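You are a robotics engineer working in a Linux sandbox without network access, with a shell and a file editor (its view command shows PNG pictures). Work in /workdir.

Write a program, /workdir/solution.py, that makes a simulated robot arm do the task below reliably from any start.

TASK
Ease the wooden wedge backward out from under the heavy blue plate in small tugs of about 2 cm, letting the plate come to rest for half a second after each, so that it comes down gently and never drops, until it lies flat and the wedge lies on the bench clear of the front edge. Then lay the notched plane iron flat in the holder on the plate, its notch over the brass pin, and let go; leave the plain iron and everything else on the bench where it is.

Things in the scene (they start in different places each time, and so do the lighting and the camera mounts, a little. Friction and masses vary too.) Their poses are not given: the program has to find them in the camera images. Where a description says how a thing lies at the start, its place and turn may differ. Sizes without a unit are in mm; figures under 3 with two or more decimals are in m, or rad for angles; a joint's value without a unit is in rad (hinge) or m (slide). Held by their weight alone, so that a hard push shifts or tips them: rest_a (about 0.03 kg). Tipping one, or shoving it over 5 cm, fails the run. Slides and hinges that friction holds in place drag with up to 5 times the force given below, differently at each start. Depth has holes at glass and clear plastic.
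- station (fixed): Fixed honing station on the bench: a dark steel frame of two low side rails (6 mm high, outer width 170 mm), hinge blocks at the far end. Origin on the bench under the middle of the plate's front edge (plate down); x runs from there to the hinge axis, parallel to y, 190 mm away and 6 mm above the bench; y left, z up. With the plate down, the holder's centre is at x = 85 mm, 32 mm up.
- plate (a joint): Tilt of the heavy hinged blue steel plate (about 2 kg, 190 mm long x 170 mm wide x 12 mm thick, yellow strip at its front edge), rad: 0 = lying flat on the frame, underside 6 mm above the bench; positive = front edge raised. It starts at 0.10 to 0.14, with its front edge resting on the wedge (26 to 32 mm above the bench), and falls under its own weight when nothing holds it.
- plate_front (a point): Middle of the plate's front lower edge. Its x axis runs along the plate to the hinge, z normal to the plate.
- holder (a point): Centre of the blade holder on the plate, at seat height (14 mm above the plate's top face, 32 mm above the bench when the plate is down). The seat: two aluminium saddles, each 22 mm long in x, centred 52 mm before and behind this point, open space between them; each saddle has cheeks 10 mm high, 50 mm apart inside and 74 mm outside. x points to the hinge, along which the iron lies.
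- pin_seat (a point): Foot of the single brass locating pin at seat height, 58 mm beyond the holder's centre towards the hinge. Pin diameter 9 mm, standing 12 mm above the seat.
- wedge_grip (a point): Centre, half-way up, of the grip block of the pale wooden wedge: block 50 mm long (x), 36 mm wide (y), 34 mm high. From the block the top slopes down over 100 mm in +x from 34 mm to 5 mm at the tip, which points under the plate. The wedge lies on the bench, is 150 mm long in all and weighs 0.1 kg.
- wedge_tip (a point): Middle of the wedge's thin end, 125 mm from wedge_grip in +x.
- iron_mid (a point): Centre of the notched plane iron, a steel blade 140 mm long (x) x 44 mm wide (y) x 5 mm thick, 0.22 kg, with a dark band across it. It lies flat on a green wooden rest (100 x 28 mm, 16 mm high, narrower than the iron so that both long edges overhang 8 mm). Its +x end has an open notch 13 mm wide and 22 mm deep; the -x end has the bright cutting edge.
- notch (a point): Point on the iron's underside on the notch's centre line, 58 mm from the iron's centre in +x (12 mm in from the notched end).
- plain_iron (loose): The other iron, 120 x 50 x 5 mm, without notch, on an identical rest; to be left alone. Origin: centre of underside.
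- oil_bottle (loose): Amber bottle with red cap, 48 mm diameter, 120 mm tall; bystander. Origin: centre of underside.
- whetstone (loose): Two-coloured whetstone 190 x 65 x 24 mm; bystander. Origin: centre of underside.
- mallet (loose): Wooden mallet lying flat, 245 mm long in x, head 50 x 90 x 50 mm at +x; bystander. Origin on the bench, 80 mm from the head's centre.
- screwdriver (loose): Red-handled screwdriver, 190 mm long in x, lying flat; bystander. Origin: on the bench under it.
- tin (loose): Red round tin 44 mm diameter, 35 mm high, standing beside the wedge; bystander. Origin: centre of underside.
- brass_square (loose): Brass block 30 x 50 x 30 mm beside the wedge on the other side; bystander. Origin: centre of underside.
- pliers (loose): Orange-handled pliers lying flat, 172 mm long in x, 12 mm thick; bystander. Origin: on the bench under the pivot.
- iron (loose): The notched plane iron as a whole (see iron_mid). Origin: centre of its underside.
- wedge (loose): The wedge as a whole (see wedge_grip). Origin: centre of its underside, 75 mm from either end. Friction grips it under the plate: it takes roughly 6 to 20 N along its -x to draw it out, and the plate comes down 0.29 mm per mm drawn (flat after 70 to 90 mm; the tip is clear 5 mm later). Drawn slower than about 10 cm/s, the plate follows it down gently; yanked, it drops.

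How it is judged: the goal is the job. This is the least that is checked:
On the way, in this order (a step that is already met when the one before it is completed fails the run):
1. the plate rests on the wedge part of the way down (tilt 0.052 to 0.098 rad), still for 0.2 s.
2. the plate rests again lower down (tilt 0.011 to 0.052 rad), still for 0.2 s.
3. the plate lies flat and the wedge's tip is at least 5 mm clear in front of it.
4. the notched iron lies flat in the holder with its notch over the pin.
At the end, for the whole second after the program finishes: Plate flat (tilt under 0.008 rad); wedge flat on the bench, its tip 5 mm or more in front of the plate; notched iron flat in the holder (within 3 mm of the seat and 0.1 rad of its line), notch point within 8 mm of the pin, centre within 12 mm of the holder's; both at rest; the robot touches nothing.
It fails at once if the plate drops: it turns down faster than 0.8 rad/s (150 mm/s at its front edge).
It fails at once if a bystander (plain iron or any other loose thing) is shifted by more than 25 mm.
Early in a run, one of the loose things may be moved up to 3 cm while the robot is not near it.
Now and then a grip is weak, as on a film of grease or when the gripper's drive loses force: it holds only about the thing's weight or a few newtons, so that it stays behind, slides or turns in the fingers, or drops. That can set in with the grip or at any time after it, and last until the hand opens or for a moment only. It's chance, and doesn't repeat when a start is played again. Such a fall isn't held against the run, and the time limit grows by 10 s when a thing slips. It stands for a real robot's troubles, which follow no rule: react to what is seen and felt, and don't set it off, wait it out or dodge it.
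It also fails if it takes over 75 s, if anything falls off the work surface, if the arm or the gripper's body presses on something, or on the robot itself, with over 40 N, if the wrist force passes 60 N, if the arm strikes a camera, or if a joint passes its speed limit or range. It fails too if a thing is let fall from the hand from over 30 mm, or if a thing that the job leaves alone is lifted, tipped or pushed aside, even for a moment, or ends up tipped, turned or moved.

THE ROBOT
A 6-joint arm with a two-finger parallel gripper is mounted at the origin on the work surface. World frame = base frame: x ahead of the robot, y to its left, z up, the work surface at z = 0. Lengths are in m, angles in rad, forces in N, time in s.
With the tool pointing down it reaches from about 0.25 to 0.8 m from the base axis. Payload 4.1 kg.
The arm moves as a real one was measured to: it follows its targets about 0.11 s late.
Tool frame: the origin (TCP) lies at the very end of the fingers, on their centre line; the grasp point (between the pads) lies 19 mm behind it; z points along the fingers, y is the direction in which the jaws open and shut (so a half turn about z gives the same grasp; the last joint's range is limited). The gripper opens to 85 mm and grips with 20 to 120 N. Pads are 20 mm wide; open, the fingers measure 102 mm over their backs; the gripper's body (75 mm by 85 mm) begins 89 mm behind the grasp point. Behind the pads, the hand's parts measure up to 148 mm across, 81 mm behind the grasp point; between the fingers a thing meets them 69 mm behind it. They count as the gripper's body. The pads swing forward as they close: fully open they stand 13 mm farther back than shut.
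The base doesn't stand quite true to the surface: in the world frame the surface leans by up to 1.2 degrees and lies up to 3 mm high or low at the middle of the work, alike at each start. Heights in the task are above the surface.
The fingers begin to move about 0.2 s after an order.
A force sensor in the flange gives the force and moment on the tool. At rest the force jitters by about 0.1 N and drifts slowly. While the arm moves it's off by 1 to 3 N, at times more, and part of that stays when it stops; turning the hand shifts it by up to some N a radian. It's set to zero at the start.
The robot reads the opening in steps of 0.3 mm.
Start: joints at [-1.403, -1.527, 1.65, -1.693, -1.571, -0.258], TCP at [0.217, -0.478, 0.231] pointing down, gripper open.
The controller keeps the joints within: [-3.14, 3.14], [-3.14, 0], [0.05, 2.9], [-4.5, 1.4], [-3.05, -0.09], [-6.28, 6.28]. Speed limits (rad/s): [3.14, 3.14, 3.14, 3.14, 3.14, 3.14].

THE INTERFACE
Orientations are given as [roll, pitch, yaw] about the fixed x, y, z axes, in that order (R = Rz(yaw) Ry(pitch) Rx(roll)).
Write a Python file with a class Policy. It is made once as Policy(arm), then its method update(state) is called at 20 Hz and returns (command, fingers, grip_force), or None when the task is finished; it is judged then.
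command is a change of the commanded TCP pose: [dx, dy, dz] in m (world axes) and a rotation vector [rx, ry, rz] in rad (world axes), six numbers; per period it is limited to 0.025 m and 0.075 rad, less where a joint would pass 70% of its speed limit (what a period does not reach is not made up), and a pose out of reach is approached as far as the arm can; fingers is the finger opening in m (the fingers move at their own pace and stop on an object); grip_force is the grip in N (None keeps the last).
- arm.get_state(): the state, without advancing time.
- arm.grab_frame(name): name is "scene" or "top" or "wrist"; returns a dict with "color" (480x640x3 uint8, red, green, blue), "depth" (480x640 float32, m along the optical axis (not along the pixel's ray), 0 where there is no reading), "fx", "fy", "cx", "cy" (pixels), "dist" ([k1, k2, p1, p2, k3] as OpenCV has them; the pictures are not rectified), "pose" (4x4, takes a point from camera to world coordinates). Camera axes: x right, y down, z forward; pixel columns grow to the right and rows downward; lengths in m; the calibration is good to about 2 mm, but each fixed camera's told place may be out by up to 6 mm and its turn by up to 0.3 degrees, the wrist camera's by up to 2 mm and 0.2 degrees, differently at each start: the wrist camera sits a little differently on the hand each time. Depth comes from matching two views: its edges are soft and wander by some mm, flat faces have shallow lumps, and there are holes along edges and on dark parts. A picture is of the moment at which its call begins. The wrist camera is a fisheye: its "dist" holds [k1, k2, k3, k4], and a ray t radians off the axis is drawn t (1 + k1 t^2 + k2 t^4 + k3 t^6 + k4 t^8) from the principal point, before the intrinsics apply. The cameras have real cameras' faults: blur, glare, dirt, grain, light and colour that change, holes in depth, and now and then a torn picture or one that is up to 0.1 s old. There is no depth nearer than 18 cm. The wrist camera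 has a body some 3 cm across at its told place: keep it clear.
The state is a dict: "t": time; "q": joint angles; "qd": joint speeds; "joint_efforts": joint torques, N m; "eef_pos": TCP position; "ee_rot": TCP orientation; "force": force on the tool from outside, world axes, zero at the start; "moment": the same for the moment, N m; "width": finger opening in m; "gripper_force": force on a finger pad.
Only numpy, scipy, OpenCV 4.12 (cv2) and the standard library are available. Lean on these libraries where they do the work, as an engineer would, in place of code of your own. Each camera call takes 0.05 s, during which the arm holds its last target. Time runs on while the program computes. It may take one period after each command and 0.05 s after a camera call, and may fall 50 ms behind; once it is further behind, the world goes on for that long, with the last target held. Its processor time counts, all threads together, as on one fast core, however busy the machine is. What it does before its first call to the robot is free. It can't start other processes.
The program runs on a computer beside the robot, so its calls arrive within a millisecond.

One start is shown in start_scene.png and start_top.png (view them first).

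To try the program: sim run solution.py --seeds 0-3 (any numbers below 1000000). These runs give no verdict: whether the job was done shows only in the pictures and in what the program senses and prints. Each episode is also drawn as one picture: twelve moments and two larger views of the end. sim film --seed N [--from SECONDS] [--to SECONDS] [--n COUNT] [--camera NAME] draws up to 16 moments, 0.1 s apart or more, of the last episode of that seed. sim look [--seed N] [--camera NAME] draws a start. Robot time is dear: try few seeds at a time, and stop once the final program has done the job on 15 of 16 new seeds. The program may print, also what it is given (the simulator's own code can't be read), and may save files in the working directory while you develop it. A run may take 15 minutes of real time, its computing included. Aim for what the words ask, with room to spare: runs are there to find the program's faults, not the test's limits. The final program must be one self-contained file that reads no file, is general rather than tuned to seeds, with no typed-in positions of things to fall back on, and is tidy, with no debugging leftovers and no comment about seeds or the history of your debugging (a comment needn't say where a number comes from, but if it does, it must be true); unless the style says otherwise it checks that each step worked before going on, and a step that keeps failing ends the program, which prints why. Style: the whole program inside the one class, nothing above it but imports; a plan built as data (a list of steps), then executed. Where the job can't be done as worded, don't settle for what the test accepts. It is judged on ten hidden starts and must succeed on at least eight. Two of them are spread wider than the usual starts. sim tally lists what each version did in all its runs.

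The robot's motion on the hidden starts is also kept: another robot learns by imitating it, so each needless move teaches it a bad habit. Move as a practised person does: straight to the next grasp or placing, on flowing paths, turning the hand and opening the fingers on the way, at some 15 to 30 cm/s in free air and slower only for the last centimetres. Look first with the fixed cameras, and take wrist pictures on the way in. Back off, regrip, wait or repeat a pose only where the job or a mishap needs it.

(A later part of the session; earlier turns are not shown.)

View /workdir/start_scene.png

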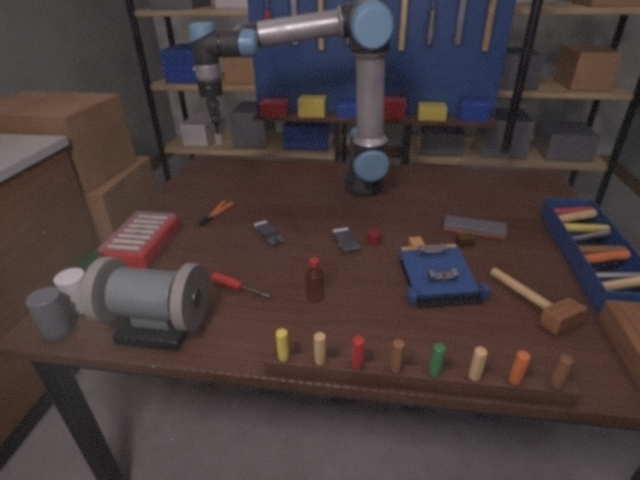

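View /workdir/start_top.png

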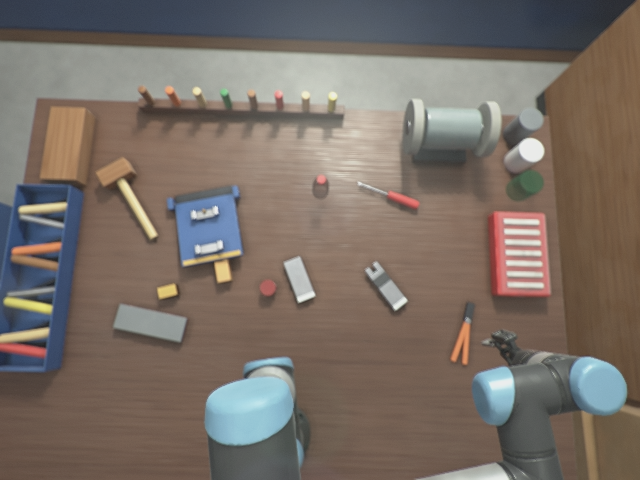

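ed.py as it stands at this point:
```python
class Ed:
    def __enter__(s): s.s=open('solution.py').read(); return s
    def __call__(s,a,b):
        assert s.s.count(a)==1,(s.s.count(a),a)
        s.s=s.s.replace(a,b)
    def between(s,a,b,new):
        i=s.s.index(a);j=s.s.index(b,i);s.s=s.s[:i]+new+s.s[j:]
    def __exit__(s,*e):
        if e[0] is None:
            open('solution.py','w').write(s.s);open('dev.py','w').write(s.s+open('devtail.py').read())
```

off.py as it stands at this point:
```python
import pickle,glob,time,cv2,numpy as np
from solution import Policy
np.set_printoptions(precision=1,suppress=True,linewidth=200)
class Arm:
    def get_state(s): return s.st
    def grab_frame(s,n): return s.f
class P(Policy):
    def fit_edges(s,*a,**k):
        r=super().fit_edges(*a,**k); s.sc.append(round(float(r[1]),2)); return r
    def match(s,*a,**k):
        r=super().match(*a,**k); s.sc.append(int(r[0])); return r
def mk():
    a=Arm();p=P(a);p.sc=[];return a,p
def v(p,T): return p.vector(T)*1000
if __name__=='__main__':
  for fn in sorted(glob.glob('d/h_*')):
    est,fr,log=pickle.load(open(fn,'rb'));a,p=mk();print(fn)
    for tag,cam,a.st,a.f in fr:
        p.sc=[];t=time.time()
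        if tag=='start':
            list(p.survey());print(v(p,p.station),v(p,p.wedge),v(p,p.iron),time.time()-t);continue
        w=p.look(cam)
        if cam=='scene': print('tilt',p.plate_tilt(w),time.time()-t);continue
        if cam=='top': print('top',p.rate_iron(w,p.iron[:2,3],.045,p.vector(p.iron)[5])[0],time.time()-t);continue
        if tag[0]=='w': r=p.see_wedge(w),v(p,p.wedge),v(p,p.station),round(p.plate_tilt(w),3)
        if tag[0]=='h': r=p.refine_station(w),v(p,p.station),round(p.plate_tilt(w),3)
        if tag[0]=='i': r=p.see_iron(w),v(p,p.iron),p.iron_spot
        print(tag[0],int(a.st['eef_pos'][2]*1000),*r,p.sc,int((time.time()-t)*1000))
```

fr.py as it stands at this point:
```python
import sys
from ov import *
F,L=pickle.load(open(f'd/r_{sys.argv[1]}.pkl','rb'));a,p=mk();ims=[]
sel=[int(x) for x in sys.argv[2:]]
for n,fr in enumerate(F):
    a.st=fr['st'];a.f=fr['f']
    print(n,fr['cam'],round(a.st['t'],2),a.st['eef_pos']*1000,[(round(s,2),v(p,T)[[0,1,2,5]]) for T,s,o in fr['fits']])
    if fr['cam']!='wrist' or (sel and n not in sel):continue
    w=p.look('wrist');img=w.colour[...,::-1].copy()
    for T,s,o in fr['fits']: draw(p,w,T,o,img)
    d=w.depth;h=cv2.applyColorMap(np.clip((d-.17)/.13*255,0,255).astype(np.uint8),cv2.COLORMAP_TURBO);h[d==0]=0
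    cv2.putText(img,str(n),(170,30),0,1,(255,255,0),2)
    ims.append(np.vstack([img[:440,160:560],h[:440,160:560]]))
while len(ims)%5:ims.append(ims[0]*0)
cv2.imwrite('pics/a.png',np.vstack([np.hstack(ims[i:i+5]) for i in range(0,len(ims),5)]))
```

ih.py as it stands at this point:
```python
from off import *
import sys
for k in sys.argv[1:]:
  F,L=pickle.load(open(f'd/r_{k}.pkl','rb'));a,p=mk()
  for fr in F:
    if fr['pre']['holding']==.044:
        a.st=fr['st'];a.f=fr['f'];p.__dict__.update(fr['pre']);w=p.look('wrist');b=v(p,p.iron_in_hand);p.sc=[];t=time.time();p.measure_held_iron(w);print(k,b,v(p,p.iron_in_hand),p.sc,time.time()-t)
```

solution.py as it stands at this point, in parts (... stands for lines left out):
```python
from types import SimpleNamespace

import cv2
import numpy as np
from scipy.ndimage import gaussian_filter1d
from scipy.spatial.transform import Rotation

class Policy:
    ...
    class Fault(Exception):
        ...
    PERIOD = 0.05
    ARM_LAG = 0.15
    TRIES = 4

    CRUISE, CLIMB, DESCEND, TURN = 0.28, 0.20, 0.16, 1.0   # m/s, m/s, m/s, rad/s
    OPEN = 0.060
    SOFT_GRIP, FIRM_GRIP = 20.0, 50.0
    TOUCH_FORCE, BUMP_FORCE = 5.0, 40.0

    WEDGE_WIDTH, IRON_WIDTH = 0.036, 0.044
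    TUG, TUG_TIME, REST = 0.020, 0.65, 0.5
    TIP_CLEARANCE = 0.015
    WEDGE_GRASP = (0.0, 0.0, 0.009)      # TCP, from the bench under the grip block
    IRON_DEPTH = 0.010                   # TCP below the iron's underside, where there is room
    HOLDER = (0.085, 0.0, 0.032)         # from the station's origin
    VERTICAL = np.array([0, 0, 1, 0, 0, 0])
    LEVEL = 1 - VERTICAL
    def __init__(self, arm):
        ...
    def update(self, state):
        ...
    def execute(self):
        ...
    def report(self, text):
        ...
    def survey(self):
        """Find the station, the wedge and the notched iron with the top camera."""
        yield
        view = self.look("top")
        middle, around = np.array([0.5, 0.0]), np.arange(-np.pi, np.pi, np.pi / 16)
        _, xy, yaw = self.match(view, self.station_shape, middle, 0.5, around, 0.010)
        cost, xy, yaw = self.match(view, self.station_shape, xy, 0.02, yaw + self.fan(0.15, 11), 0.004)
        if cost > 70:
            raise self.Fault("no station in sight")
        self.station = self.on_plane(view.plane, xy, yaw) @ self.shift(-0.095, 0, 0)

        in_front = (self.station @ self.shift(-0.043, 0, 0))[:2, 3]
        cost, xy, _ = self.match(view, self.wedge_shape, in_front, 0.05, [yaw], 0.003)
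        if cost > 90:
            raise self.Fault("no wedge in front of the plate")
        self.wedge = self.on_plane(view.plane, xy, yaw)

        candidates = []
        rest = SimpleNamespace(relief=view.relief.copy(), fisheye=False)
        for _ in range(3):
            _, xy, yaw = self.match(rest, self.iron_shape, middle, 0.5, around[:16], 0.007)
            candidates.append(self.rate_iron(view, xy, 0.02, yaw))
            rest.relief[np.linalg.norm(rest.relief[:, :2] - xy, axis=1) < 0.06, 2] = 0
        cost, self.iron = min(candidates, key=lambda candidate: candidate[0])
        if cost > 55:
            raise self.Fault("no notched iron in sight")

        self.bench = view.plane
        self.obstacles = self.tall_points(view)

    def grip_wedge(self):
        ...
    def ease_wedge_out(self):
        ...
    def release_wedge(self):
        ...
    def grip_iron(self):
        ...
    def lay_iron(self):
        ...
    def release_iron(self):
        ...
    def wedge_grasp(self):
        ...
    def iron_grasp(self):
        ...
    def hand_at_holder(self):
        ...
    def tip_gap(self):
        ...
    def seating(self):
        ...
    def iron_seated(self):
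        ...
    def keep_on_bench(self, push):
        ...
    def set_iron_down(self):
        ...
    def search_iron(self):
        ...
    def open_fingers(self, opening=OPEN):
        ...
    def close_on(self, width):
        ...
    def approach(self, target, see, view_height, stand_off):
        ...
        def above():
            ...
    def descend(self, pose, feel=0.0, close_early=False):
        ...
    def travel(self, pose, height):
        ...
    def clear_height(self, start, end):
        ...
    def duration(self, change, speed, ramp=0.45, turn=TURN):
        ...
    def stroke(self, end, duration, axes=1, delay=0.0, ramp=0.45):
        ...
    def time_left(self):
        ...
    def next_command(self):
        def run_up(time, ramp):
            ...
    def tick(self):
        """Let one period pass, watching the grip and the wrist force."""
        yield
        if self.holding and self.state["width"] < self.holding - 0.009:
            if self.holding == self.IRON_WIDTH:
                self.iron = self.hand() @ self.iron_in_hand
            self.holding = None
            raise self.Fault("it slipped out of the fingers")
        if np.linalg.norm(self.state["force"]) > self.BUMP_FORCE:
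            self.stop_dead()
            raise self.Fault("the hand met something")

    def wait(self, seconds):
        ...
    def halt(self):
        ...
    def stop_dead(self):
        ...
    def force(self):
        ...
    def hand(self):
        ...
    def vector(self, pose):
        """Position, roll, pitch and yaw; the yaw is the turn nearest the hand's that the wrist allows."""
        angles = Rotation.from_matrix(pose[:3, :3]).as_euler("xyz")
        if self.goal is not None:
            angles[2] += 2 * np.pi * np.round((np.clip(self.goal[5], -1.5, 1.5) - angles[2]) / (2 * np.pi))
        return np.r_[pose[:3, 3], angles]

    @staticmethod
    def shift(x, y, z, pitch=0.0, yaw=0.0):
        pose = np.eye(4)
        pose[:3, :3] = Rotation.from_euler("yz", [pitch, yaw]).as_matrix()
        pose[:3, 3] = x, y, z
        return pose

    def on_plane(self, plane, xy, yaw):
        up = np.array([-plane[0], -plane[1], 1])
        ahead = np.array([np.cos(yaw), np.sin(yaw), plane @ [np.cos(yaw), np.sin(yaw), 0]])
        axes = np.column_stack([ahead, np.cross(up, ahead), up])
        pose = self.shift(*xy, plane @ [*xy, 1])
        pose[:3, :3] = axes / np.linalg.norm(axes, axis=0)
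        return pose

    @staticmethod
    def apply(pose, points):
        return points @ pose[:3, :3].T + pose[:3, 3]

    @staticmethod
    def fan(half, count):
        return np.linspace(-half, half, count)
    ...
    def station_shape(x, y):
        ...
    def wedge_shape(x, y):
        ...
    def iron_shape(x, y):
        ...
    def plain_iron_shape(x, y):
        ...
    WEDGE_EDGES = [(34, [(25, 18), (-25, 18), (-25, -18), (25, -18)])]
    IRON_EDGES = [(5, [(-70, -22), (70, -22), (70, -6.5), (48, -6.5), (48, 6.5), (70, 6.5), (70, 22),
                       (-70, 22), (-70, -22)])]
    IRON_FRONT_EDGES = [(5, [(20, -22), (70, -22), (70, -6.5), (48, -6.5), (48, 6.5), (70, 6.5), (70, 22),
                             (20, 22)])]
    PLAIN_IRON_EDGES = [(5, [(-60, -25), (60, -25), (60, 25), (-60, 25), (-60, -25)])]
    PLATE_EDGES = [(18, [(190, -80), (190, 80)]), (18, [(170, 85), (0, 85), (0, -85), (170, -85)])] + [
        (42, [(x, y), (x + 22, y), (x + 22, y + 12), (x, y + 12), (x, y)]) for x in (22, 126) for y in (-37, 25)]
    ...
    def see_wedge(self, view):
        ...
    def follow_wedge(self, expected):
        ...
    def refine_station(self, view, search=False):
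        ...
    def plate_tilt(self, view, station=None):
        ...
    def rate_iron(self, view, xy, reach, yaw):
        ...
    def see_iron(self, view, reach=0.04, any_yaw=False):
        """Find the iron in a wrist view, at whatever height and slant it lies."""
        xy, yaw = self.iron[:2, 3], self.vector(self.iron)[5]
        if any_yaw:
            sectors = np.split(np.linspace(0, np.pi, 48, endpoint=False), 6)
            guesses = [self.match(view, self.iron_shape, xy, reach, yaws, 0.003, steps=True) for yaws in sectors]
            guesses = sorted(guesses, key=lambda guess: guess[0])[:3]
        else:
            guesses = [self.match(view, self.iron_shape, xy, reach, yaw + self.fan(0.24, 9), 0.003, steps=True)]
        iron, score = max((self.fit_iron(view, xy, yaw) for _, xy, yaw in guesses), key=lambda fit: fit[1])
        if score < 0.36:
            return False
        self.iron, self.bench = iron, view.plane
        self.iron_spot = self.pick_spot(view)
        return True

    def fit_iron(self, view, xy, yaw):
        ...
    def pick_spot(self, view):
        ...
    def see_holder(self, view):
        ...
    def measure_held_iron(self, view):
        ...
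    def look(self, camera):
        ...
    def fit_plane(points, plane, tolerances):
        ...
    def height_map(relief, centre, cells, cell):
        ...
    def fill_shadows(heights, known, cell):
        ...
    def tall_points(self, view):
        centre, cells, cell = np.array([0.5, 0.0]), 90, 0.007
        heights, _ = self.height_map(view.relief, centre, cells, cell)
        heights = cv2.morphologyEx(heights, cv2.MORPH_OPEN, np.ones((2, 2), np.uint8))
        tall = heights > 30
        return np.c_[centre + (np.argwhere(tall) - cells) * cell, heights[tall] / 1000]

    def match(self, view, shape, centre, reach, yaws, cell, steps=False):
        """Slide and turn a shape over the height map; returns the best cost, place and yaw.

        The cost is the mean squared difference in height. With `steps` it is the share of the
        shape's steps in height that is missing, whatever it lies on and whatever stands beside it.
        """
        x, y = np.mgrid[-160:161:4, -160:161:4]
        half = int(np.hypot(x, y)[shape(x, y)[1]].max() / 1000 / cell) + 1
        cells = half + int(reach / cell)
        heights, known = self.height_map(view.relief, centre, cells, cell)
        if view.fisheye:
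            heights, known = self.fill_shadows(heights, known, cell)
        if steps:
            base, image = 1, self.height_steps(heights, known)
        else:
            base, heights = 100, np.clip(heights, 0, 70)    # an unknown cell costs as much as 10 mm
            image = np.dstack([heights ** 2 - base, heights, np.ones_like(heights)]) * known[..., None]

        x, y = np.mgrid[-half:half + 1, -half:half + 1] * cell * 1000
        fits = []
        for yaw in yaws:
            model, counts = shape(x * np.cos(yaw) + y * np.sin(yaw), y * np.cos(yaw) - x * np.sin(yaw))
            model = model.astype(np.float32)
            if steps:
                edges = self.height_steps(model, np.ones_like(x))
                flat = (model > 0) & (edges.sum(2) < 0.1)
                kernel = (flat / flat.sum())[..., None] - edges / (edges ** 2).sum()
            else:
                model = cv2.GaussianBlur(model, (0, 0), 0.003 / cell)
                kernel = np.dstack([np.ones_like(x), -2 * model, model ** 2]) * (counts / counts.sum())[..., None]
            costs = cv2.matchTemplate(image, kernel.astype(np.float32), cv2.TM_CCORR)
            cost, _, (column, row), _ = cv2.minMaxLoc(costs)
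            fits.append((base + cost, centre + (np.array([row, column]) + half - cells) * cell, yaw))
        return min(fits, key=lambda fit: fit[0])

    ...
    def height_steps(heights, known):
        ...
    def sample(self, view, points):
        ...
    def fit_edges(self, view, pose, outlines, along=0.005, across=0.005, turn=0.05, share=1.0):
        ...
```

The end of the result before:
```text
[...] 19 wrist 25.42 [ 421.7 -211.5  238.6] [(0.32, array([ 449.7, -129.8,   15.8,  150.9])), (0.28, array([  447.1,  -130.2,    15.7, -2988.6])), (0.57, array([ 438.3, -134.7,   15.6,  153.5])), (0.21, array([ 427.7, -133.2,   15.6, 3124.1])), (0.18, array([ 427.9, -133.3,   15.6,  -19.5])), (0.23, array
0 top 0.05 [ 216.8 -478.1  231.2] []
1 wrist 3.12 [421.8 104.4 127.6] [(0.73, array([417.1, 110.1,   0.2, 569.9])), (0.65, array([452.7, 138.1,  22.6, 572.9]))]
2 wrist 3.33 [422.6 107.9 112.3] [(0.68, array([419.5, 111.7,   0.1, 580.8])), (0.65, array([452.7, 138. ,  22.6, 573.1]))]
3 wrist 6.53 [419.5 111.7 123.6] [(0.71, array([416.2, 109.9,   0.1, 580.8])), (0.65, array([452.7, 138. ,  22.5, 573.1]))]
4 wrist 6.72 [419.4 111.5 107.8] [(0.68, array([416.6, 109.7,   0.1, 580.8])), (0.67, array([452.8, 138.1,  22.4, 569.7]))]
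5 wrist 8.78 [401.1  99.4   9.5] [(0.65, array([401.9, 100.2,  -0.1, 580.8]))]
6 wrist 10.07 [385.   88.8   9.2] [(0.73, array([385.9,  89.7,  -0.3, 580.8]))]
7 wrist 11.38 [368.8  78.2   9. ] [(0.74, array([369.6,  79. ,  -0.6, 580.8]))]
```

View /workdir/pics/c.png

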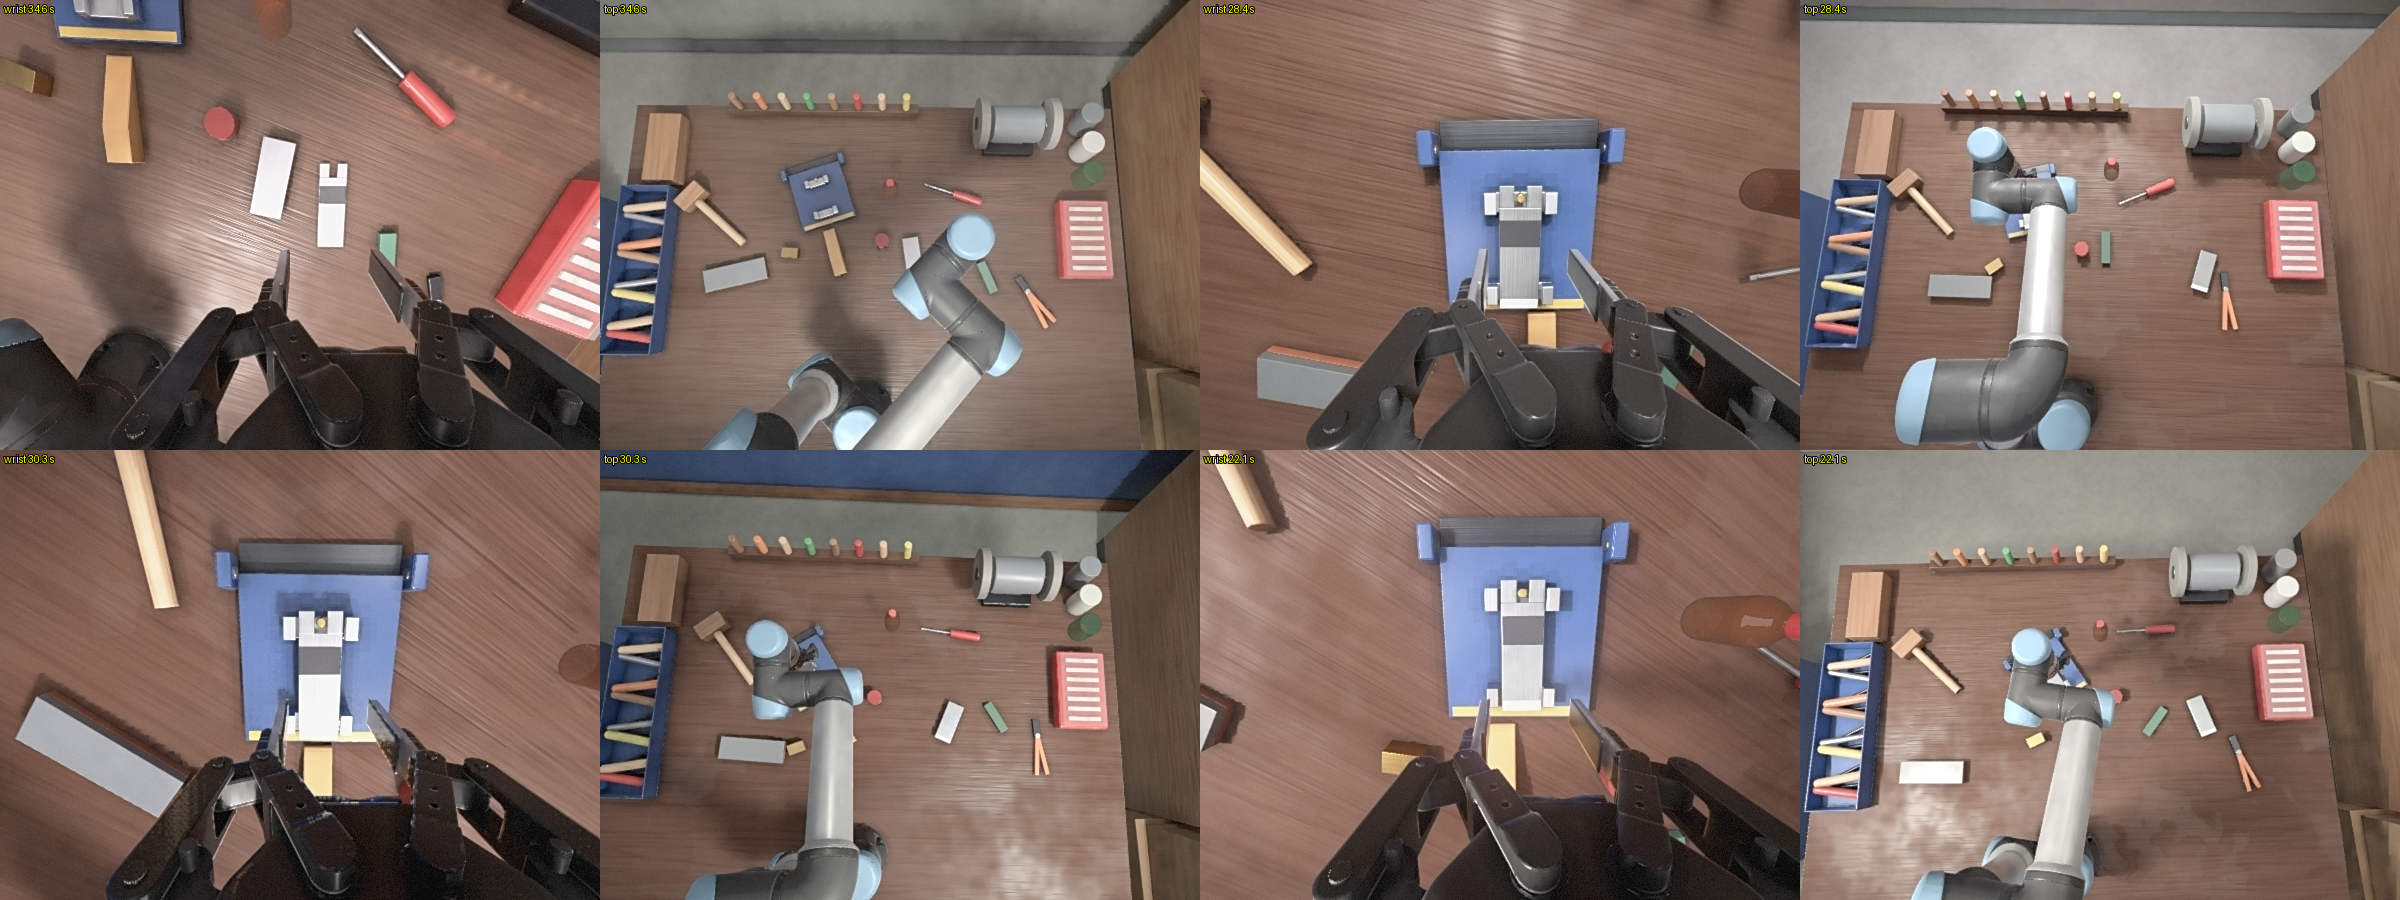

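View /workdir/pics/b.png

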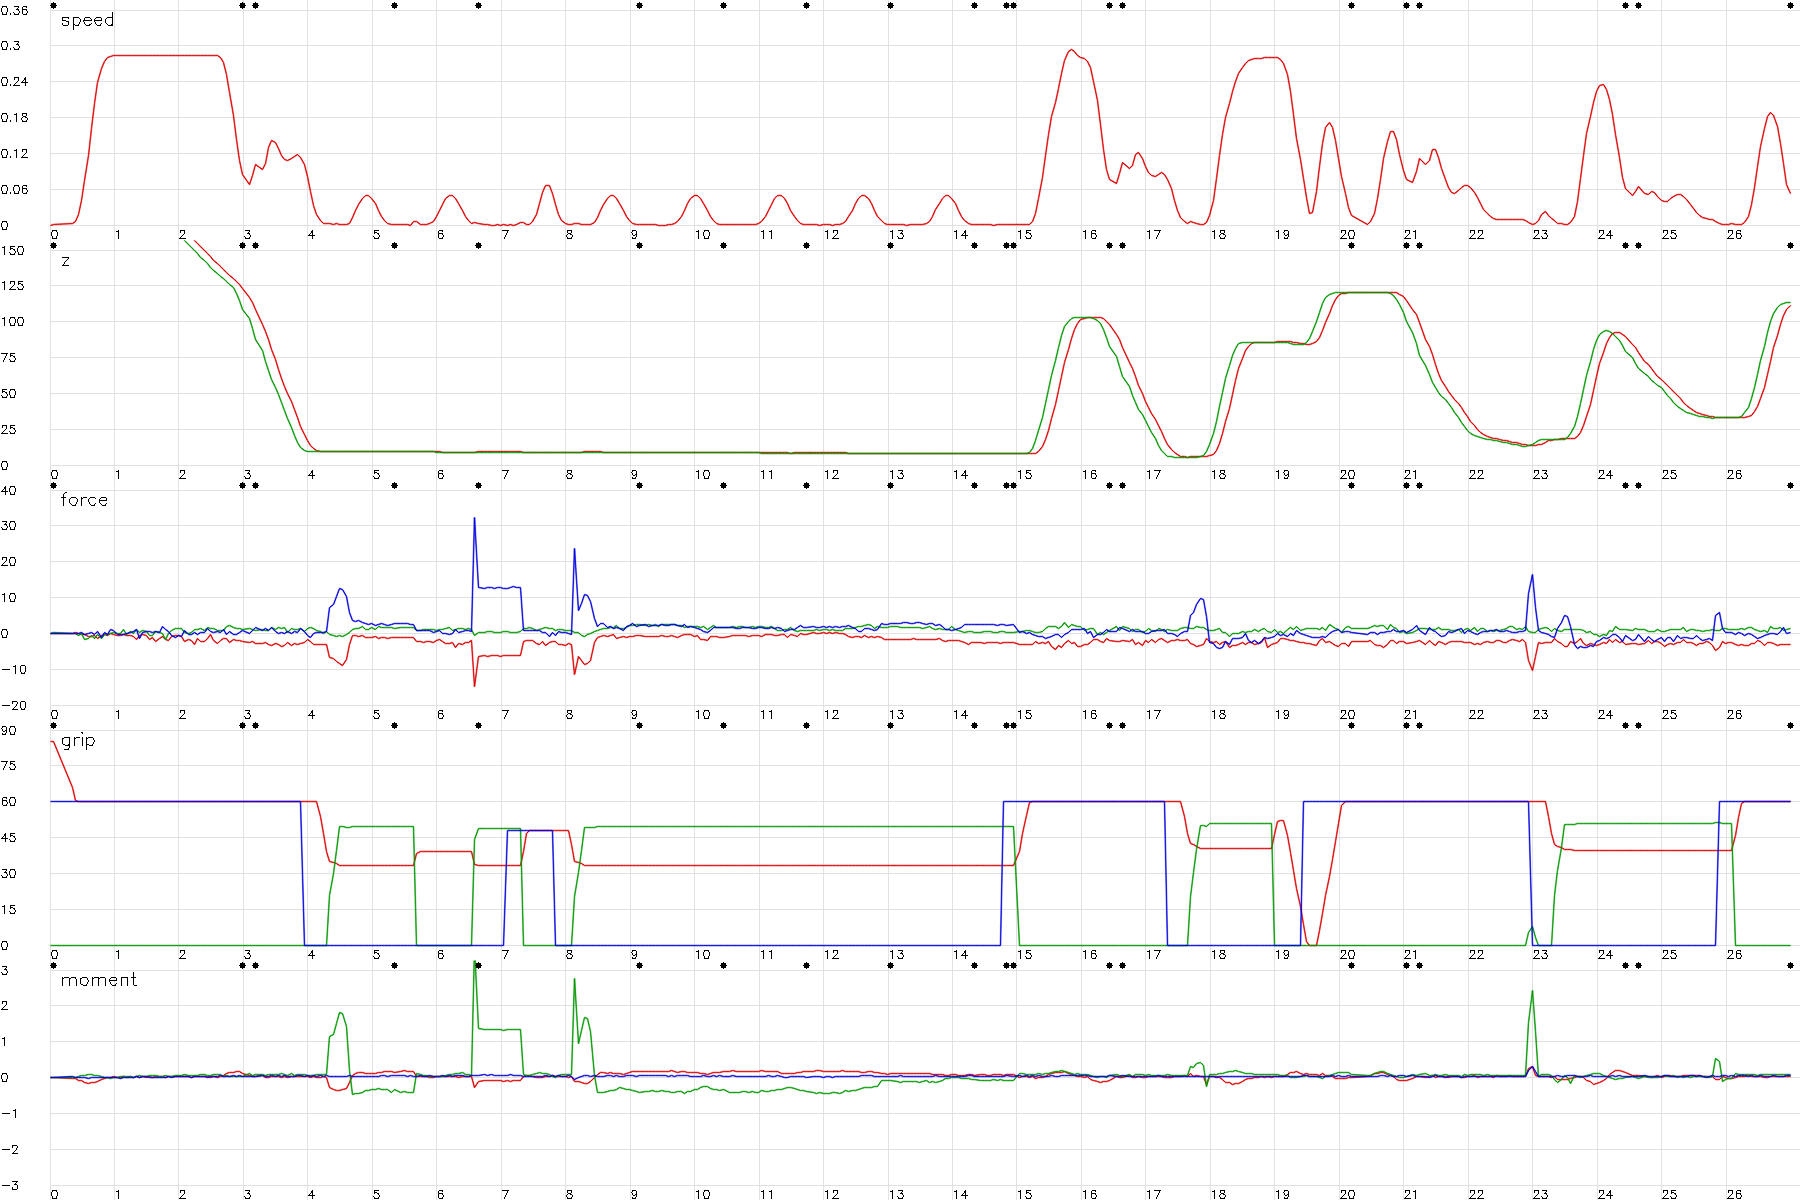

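```bash
cd /workdir; python3 - <<'E'
from ed import Ed
with Ed() as r:
    r('''    def match(self, view, shape, centre, reach, yaws, cell, steps=False):
        """Slide and turn a shape over the height map; returns the best cost, place and yaw.
''','''    def match(self, *search, **options):
        return next(self.matches(*search, **options))

    def matches(self, view, shape, centre, reach, yaws, cell, steps=False):
        """Slide and turn a shape over the height map; yields cost, place and yaw, best places first.
''')
    r("        fits = []\n        for yaw in yaws:","        costs = []\n        for yaw in yaws:")
    r.between("            costs = cv2.matchTemplate","    @staticmethod\n    def height_steps",'''            costs.append(base + cv2.matchTemplate(image, kernel.astype(np.float32), cv2.TM_CCORR))
        lowest, turns = np.min(costs, axis=0), np.argmin(costs, axis=0)
        while np.isfinite(lowest).any():
            cost, _, (column, row), _ = cv2.minMaxLoc(lowest)
            yield cost, centre + (np.array([row, column]) + half - cells) * cell, yaws[turns[row, column]]
            cv2.circle(lowest, (column, row), round(0.04 / cell), np.inf, -1)

''')
    r.between("        if any_yaw:\n","        if score < 0.36",'''        yaws = np.linspace(0, np.pi, 48, endpoint=False) if any_yaw else yaw + self.fan(0.24, 9)
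        guesses = islice(self.matches(view, self.iron_shape, xy, reach, yaws, 0.003, steps=True), 8 if any_yaw else 1)
        iron, score = max((self.fit_iron(view, xy, yaw) for _, xy, yaw in guesses), key=lambda fit: fit[1])
''')
    r("from types import","from itertools import islice\nfrom types import")
    r.between("        candidates = []","        if cost > 55",'''        guesses = islice(self.matches(view, self.iron_shape, middle, 0.5, around[:16], 0.007), 4)
        cost, self.iron = min((self.rate_iron(view, xy, 0.02, yaw) for _, xy, yaw in guesses), key=lambda fit: fit[0])
''')
    r('np.linalg.norm(self.state["force"]) > self.BUMP_FORCE','np.linalg.norm(self.forces[-2:], axis=1).min() > self.BUMP_FORCE')
    r("TOUCH_FORCE, BUMP_FORCE = 5.0, 40.0","TOUCH_FORCE, BUMP_FORCE = 5.0, 35.0")
E
cat > ti2.py <<'E'
from off import *
import sys
for k in sys.argv[1:]:
  F,L=pickle.load(open(f'd/r_{k}.pkl','rb'));a,p=mk()
  for n,fr in enumerate(F):
    if fr['cam']=='wrist' and n>12 and n<19 and not fr['pre']['holding']:
        a.st=fr['st'];a.f=fr['f'];p.__dict__.update(fr['pre']);w=p.look('wrist');p.sc=[];t=time.time()
        R=.08 if a.st['eef_pos'][2]<.2 else .18
        print([(round(c,2),(xy*1e3).round()) for c,xy,y in __import__('itertools').islice(p.matches(w,p.iron_shape,p.iron[:2,3],R,np.linspace(0,np.pi,48,endpoint=False),.003,steps=True),4)])
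        ok=p.see_iron(w,R,True);print(k,n,int(a.st['eef_pos'][2]*1e3),v(p,fr['pre']['iron'])[:2],ok,v(p,p.iron),p.sc[:12],round(time.time()-t,2))
E
python3 ti2.py 9652 8646 9894; python3 fr.py 9652 13 14 15 16 17 >/dev/null
cat > ts.py <<'E'
from off import *
fs=[(st,fr['top'][0]) for st,fr in (pickle.load(open(f,'rb')) for f in sorted(glob.glob('d/cap*')))]
for f in glob.glob('d/r_*'):
    try:F,_=pickle.load(open(f,'rb'));fs.append((F[0]['st'],F[0]['f']))
    except Exception:pass
class Q(P):
    def rate_iron(s,*a):
        r=super().rate_iron(*a);s.ri.append((int(r[0]),v(s,r[1])[[0,1,5]].round()));return r
for st,f in fs:
    a=Arm();p=Q(a);p.sc=[];p.ri=[];a.st,a.f=st,f;t=time.time();list(p.survey());print(p.sc[:3],*p.ri,round(time.time()-t,2))
E
python3 ts.py
```

View /workdir/pics/a.png

```text
[(0.35, array([ 446., -134.])), (0.52, array([ 431., -242.])), (0.7, array([ 392., -257.])), (0.73, array([ 407., -137.]))]
9652 13 119 [ 451.6 -199.8] True [ 430.5 -241.1   -0.5   -0.9   -9.4  355.2] [0.42, 0.37, 0.76, 0.72, 0.64, 0.42, 0.41, 0.43, 0.33, 0.33, 0.34, 0.46] 0.42
[(0.37, array([ 446., -134.])), (0.5, array([ 431., -242.])), (0.7, array([ 392., -257.])), (0.74, array([ 407., -137.]))]
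9652 14 118 [ 451.6 -199.8] True [ 430.5 -241.3   -0.5   -0.9   -9.1  357.3] [0.41, 0.38, 0.79, 0.73, 0.65, 0.43, 0.42, 0.44, 0.35, 0.33, 0.32, 0.46] 0.39
[(0.22, array([ 446., -134.])), (0.39, array([ 431., -242.])), (0.61, array([ 407., -140.])), (0.66, array([ 392., -257.]))]
9652 15 238 [ 451.6 -199.8] True [ 430.3 -241.1   -0.5   -0.7   -9.3  356.6] [0.34, 0.29, 0.56, 0.59, 0.52, 0.39, 0.23, 0.24, 0.41, 0.36, 0.38, 0.3] 0.55
[(0.23, array([ 446., -134.])), (0.46, array([ 431., -242.])), (0.62, array([ 407., -137.])), (0.68, array([ 485., -128.]))]
9652 16 238 [ 451.6 -199.8] True [ 430.6 -241.4   -0.4   -0.8   -9.3  363.4] [0.34, 0.31, 0.61, 0.59, 0.5, 0.39, 0.24, 0.25, 0.46, 0.21, 0.19, 0.32] 0.55
[(0.37, array([ 446., -131.])), (0.52, array([ 431., -242.])), (0.7, array([ 392., -257.])), (0.74, array([ 407., -137.]))]
9652 17 119 [ 451.6 -199.8] True [ 430.7 -241.2   -0.5   -0.9   -9.3  357.3] [0.4, 0.37, 0.73, 0.73, 0.65, 0.42, 0.4, 0.43, 0.36, 0.33, 0.32, 0.51] 0.41
[(0.36, array([ 446., -134.])), (0.51, array([ 431., -242.])), (0.7, array([ 392., -257.])), (0.75, array([ 407., -137.]))]
9652 18 118 [ 451.6 -199.8] True [ 430.7 -241.2   -0.6   -0.9   -9.2  357.3] [0.42, 0.37, 0.79, 0.72, 0.64, 0.41, 0.42, 0.44, 0.34, 0.32, 0.32, 0.44] 0.41
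[(0.05, array([460., -85.])), (0.65, array([502., -85.])), (0.73, array([418., -85.])), (0.78, array([400., -16.]))]
8646 13 82 [460.  -84.5] True [460.7 -84.5  15.5   0.   -8.4  23.9] [0.79, 0.66, 0.46, 0.38, 0.39, 0.29, 0.5, 0.51, 0.38, 0.14, 0.18, 0.23] 0.41
[(0.45, array([560.,  85.])), (0.59, array([632., 100.])), (0.62, array([554., 217.])), (0.67, array([653., 217.]))]
8646 14 120 [574.6 138.7] True [558.2  84.5  20.   -3.4 -10.3 130.9] [0.61, 0.52, 0.36, 0.29, 0.32, 0.29, 0.46, 0.43, 0.44, 0.34, 0.31, 0.41] 0.39
[(0.27, array([558.,  84.])), (0.64, array([615.,  96.])), (0.66, array([579., 144.])), (0.8, array([522.,  66.]))]
8646 15 115 [558.2  84.5] True [558.6  84.8  19.8  -2.8  -9.8 128.9] [0.72, 0.63, 0.41, 0.22, 0.22, 0.26, 0.14, 0.17, 0.2, 0.14, 0.14, 0.17] 0.37
[(0.29, array([559.,  85.])), (0.64, array([634., 103.])), (0.67, array([580., 142.])), (0.78, array([520.,  79.]))]
8646 16 99 [558.6  84.8] True [558.7  84.8  19.7  -2.7  -9.9 130.9] [0.71, 0.62, 0.4, 0.27, 0.3, 0.35, 0.15, 0.18, 0.22, 0.42, 0.46, 0.34] 0.39
[(0.12, array([ 408., -400.])), (0.73, array([ 441., -379.])), (0.74, array([ 375., -421.])), (0.82, array([ 387., -469.]))]
9894 13 86 [ 404.7 -403.1] True [ 404.2 -402.9   13.8   -4.3   -9.2  557.5] [0.69, 0.61, 0.43, 0.29, 0.3, 0.24, 0.43, 0.45, 0.34, 0.13, 0.19, 0.2] 0.4
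[(0.34, array([499.,  74.])), (0.6, array([592., 152.])), (0.64, array([460.,  62.])), (0.73, array([484., 212.]))]
9894 14 119 [514.5 136.6] True [499.9  76.5  19.8  -6.7 -11.4 323.2] [0.63, 0.54, 0.43, 0.31, 0.32, 0.29, 0.34, 0.37, 0.36, 0.16, 0.15, 0.16] 0.41
[(0.05, array([500.,  76.])), (0.73, array([461.,  61.])), (0.73, array([578., 145.])), (0.75, array([539.,  88.]))]
9894 15 114 [499.9  76.5] True [500.3  76.6  19.4  -6.  -10.3 327.2] [0.72, 0.61, 0.41, 0.43, 0.45, 0.36, 0.23, 0.23, 0.34, 0.35, 0.35, 0.23] 0.41
[(0.07, array([500.,  77.])), (0.74, array([578., 146.])), (0.76, array([461.,  62.])), (0.77, array([539.,  89.]))]
9894 16 98 [500.2  76.7] True [499.8  76.5  19.3  -6.  -10.5 327.2] [0.76, 0.65, 0.42, 0.25, 0.25, 0.31, 0.44, 0.47, 0.37, 0.39, 0.4, 0.28] 0.4
[44, 26, 31] (1, array([ 397., -250., -932.])) (56, array([  483.,  -392., -2895.])) (76, array([ 100.,  189., 1913.])) (73, array([  891.,   386., -1178.])) 0.3
[52, 26, 37] (12, array([ 403., -448., -100.])) (54, array([ 448., -207., -489.])) (9, array([ 405., -447.,  -96.])) (55, array([  548.,   451., -2849.])) 0.3
[54, 26, 25] (41, array([ 448., -182.,  146.])) (10, array([ 396., -359.,  150.])) (56, array([  537.,   474., -2749.])) (71, array([  708.,  -292., -1913.])) 0.29
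[56, 24, 29] (5, array([ 409., -157.,  -96.])) (40, array([  455.,  -346., -2799.])) (84, array([  876.,   418., -1128.])) (78, array([  111.,   212., -1178.])) 0.29
[44, 26, 36] (53, array([ 507., -378., -146.])) (5, array([ 417., -121.,  393.])) (59, array([  638.,  -294., -1867.])) (82, array([  879.,   413., -1128.])) 0.28
[47, 24, 32] (10, array([ 428., -283.,  146.])) (40, array([ 441., -130.,  443.])) (88, array([  330.,   326., -1571.])) (27, array([ 420., -282.,  146.])) 0.28
[48, 24, 33] (12, array([ 373., -368.,  393.])) (57, array([ 449., -135.,    0.])) (66, array([  629.,  -319., -1913.])) (85, array([ 896.,  369., 1963.])) 0.34
[41, 26, 39] (10, array([ 419., -119.,  393.])) (61, array([ 504., -378., -100.])) (60, array([  636.,  -291., -1863.])) (83, array([  876.,   421., -1128.])) 0.34
[52, 33, 32] (1, array([ 400., -252., -835.])) (49, array([ 500., -391.,  246.])) (80, array([  897.,   371., -1178.])) (76, array([ 728., -324., 1278.])) 0.35
[62, 28, 27] (1, array([ 409., -157.,  -96.])) (41, array([  455.,  -346., -2799.])) (85, array([  880.,   410., -1128.])) (75, array([  113.,   207., -1228.])) 0.33
[52, 22, 32] (14, array([ 429., -280.,  146.])) (51, array([ 442., -132.,  393.])) (84, array([  876.,   419., -1078.])) (82, array([  115.,   176., -1228.])) 0.31
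[55, 26, 29] (14, array([ 402., -445.,  -96.])) (42, array([ 451., -210., -489.])) (50, array([  555.,   451., -2899.])) (29, array([ 412., -447.,  -96.])) 0.31
[41, 31, 35] (-4, array([466., -84.,   0.])) (40, array([ 402., -392., -246.])) (76, array([ 358.,  269., 2845.])) (14, array([475., -86.,   4.])) 0.31
[34, 19, 29] (4, array([ 408., -403.,  539.])) (60, array([ 398., -259., -343.])) (55, array([  539.,   399., -2603.])) (82, array([  891.,   383., -1178.])) 0.31
[44, 27, 24] (18, array([ 398., -259., -735.])) (40, array([ 413., -396.,  343.])) (65, array([  701.,  -301., -1374.])) (97, array([  243.,   387., -1671.])) 0.31
[45, 21, 28] (46, array([  439.,  -184., -2995.])) (13, array([ 398., -357.,  100.])) (63, array([  532.,   471., -2749.])) (41, array([ 385., -359.,  146.])) 0.3
```

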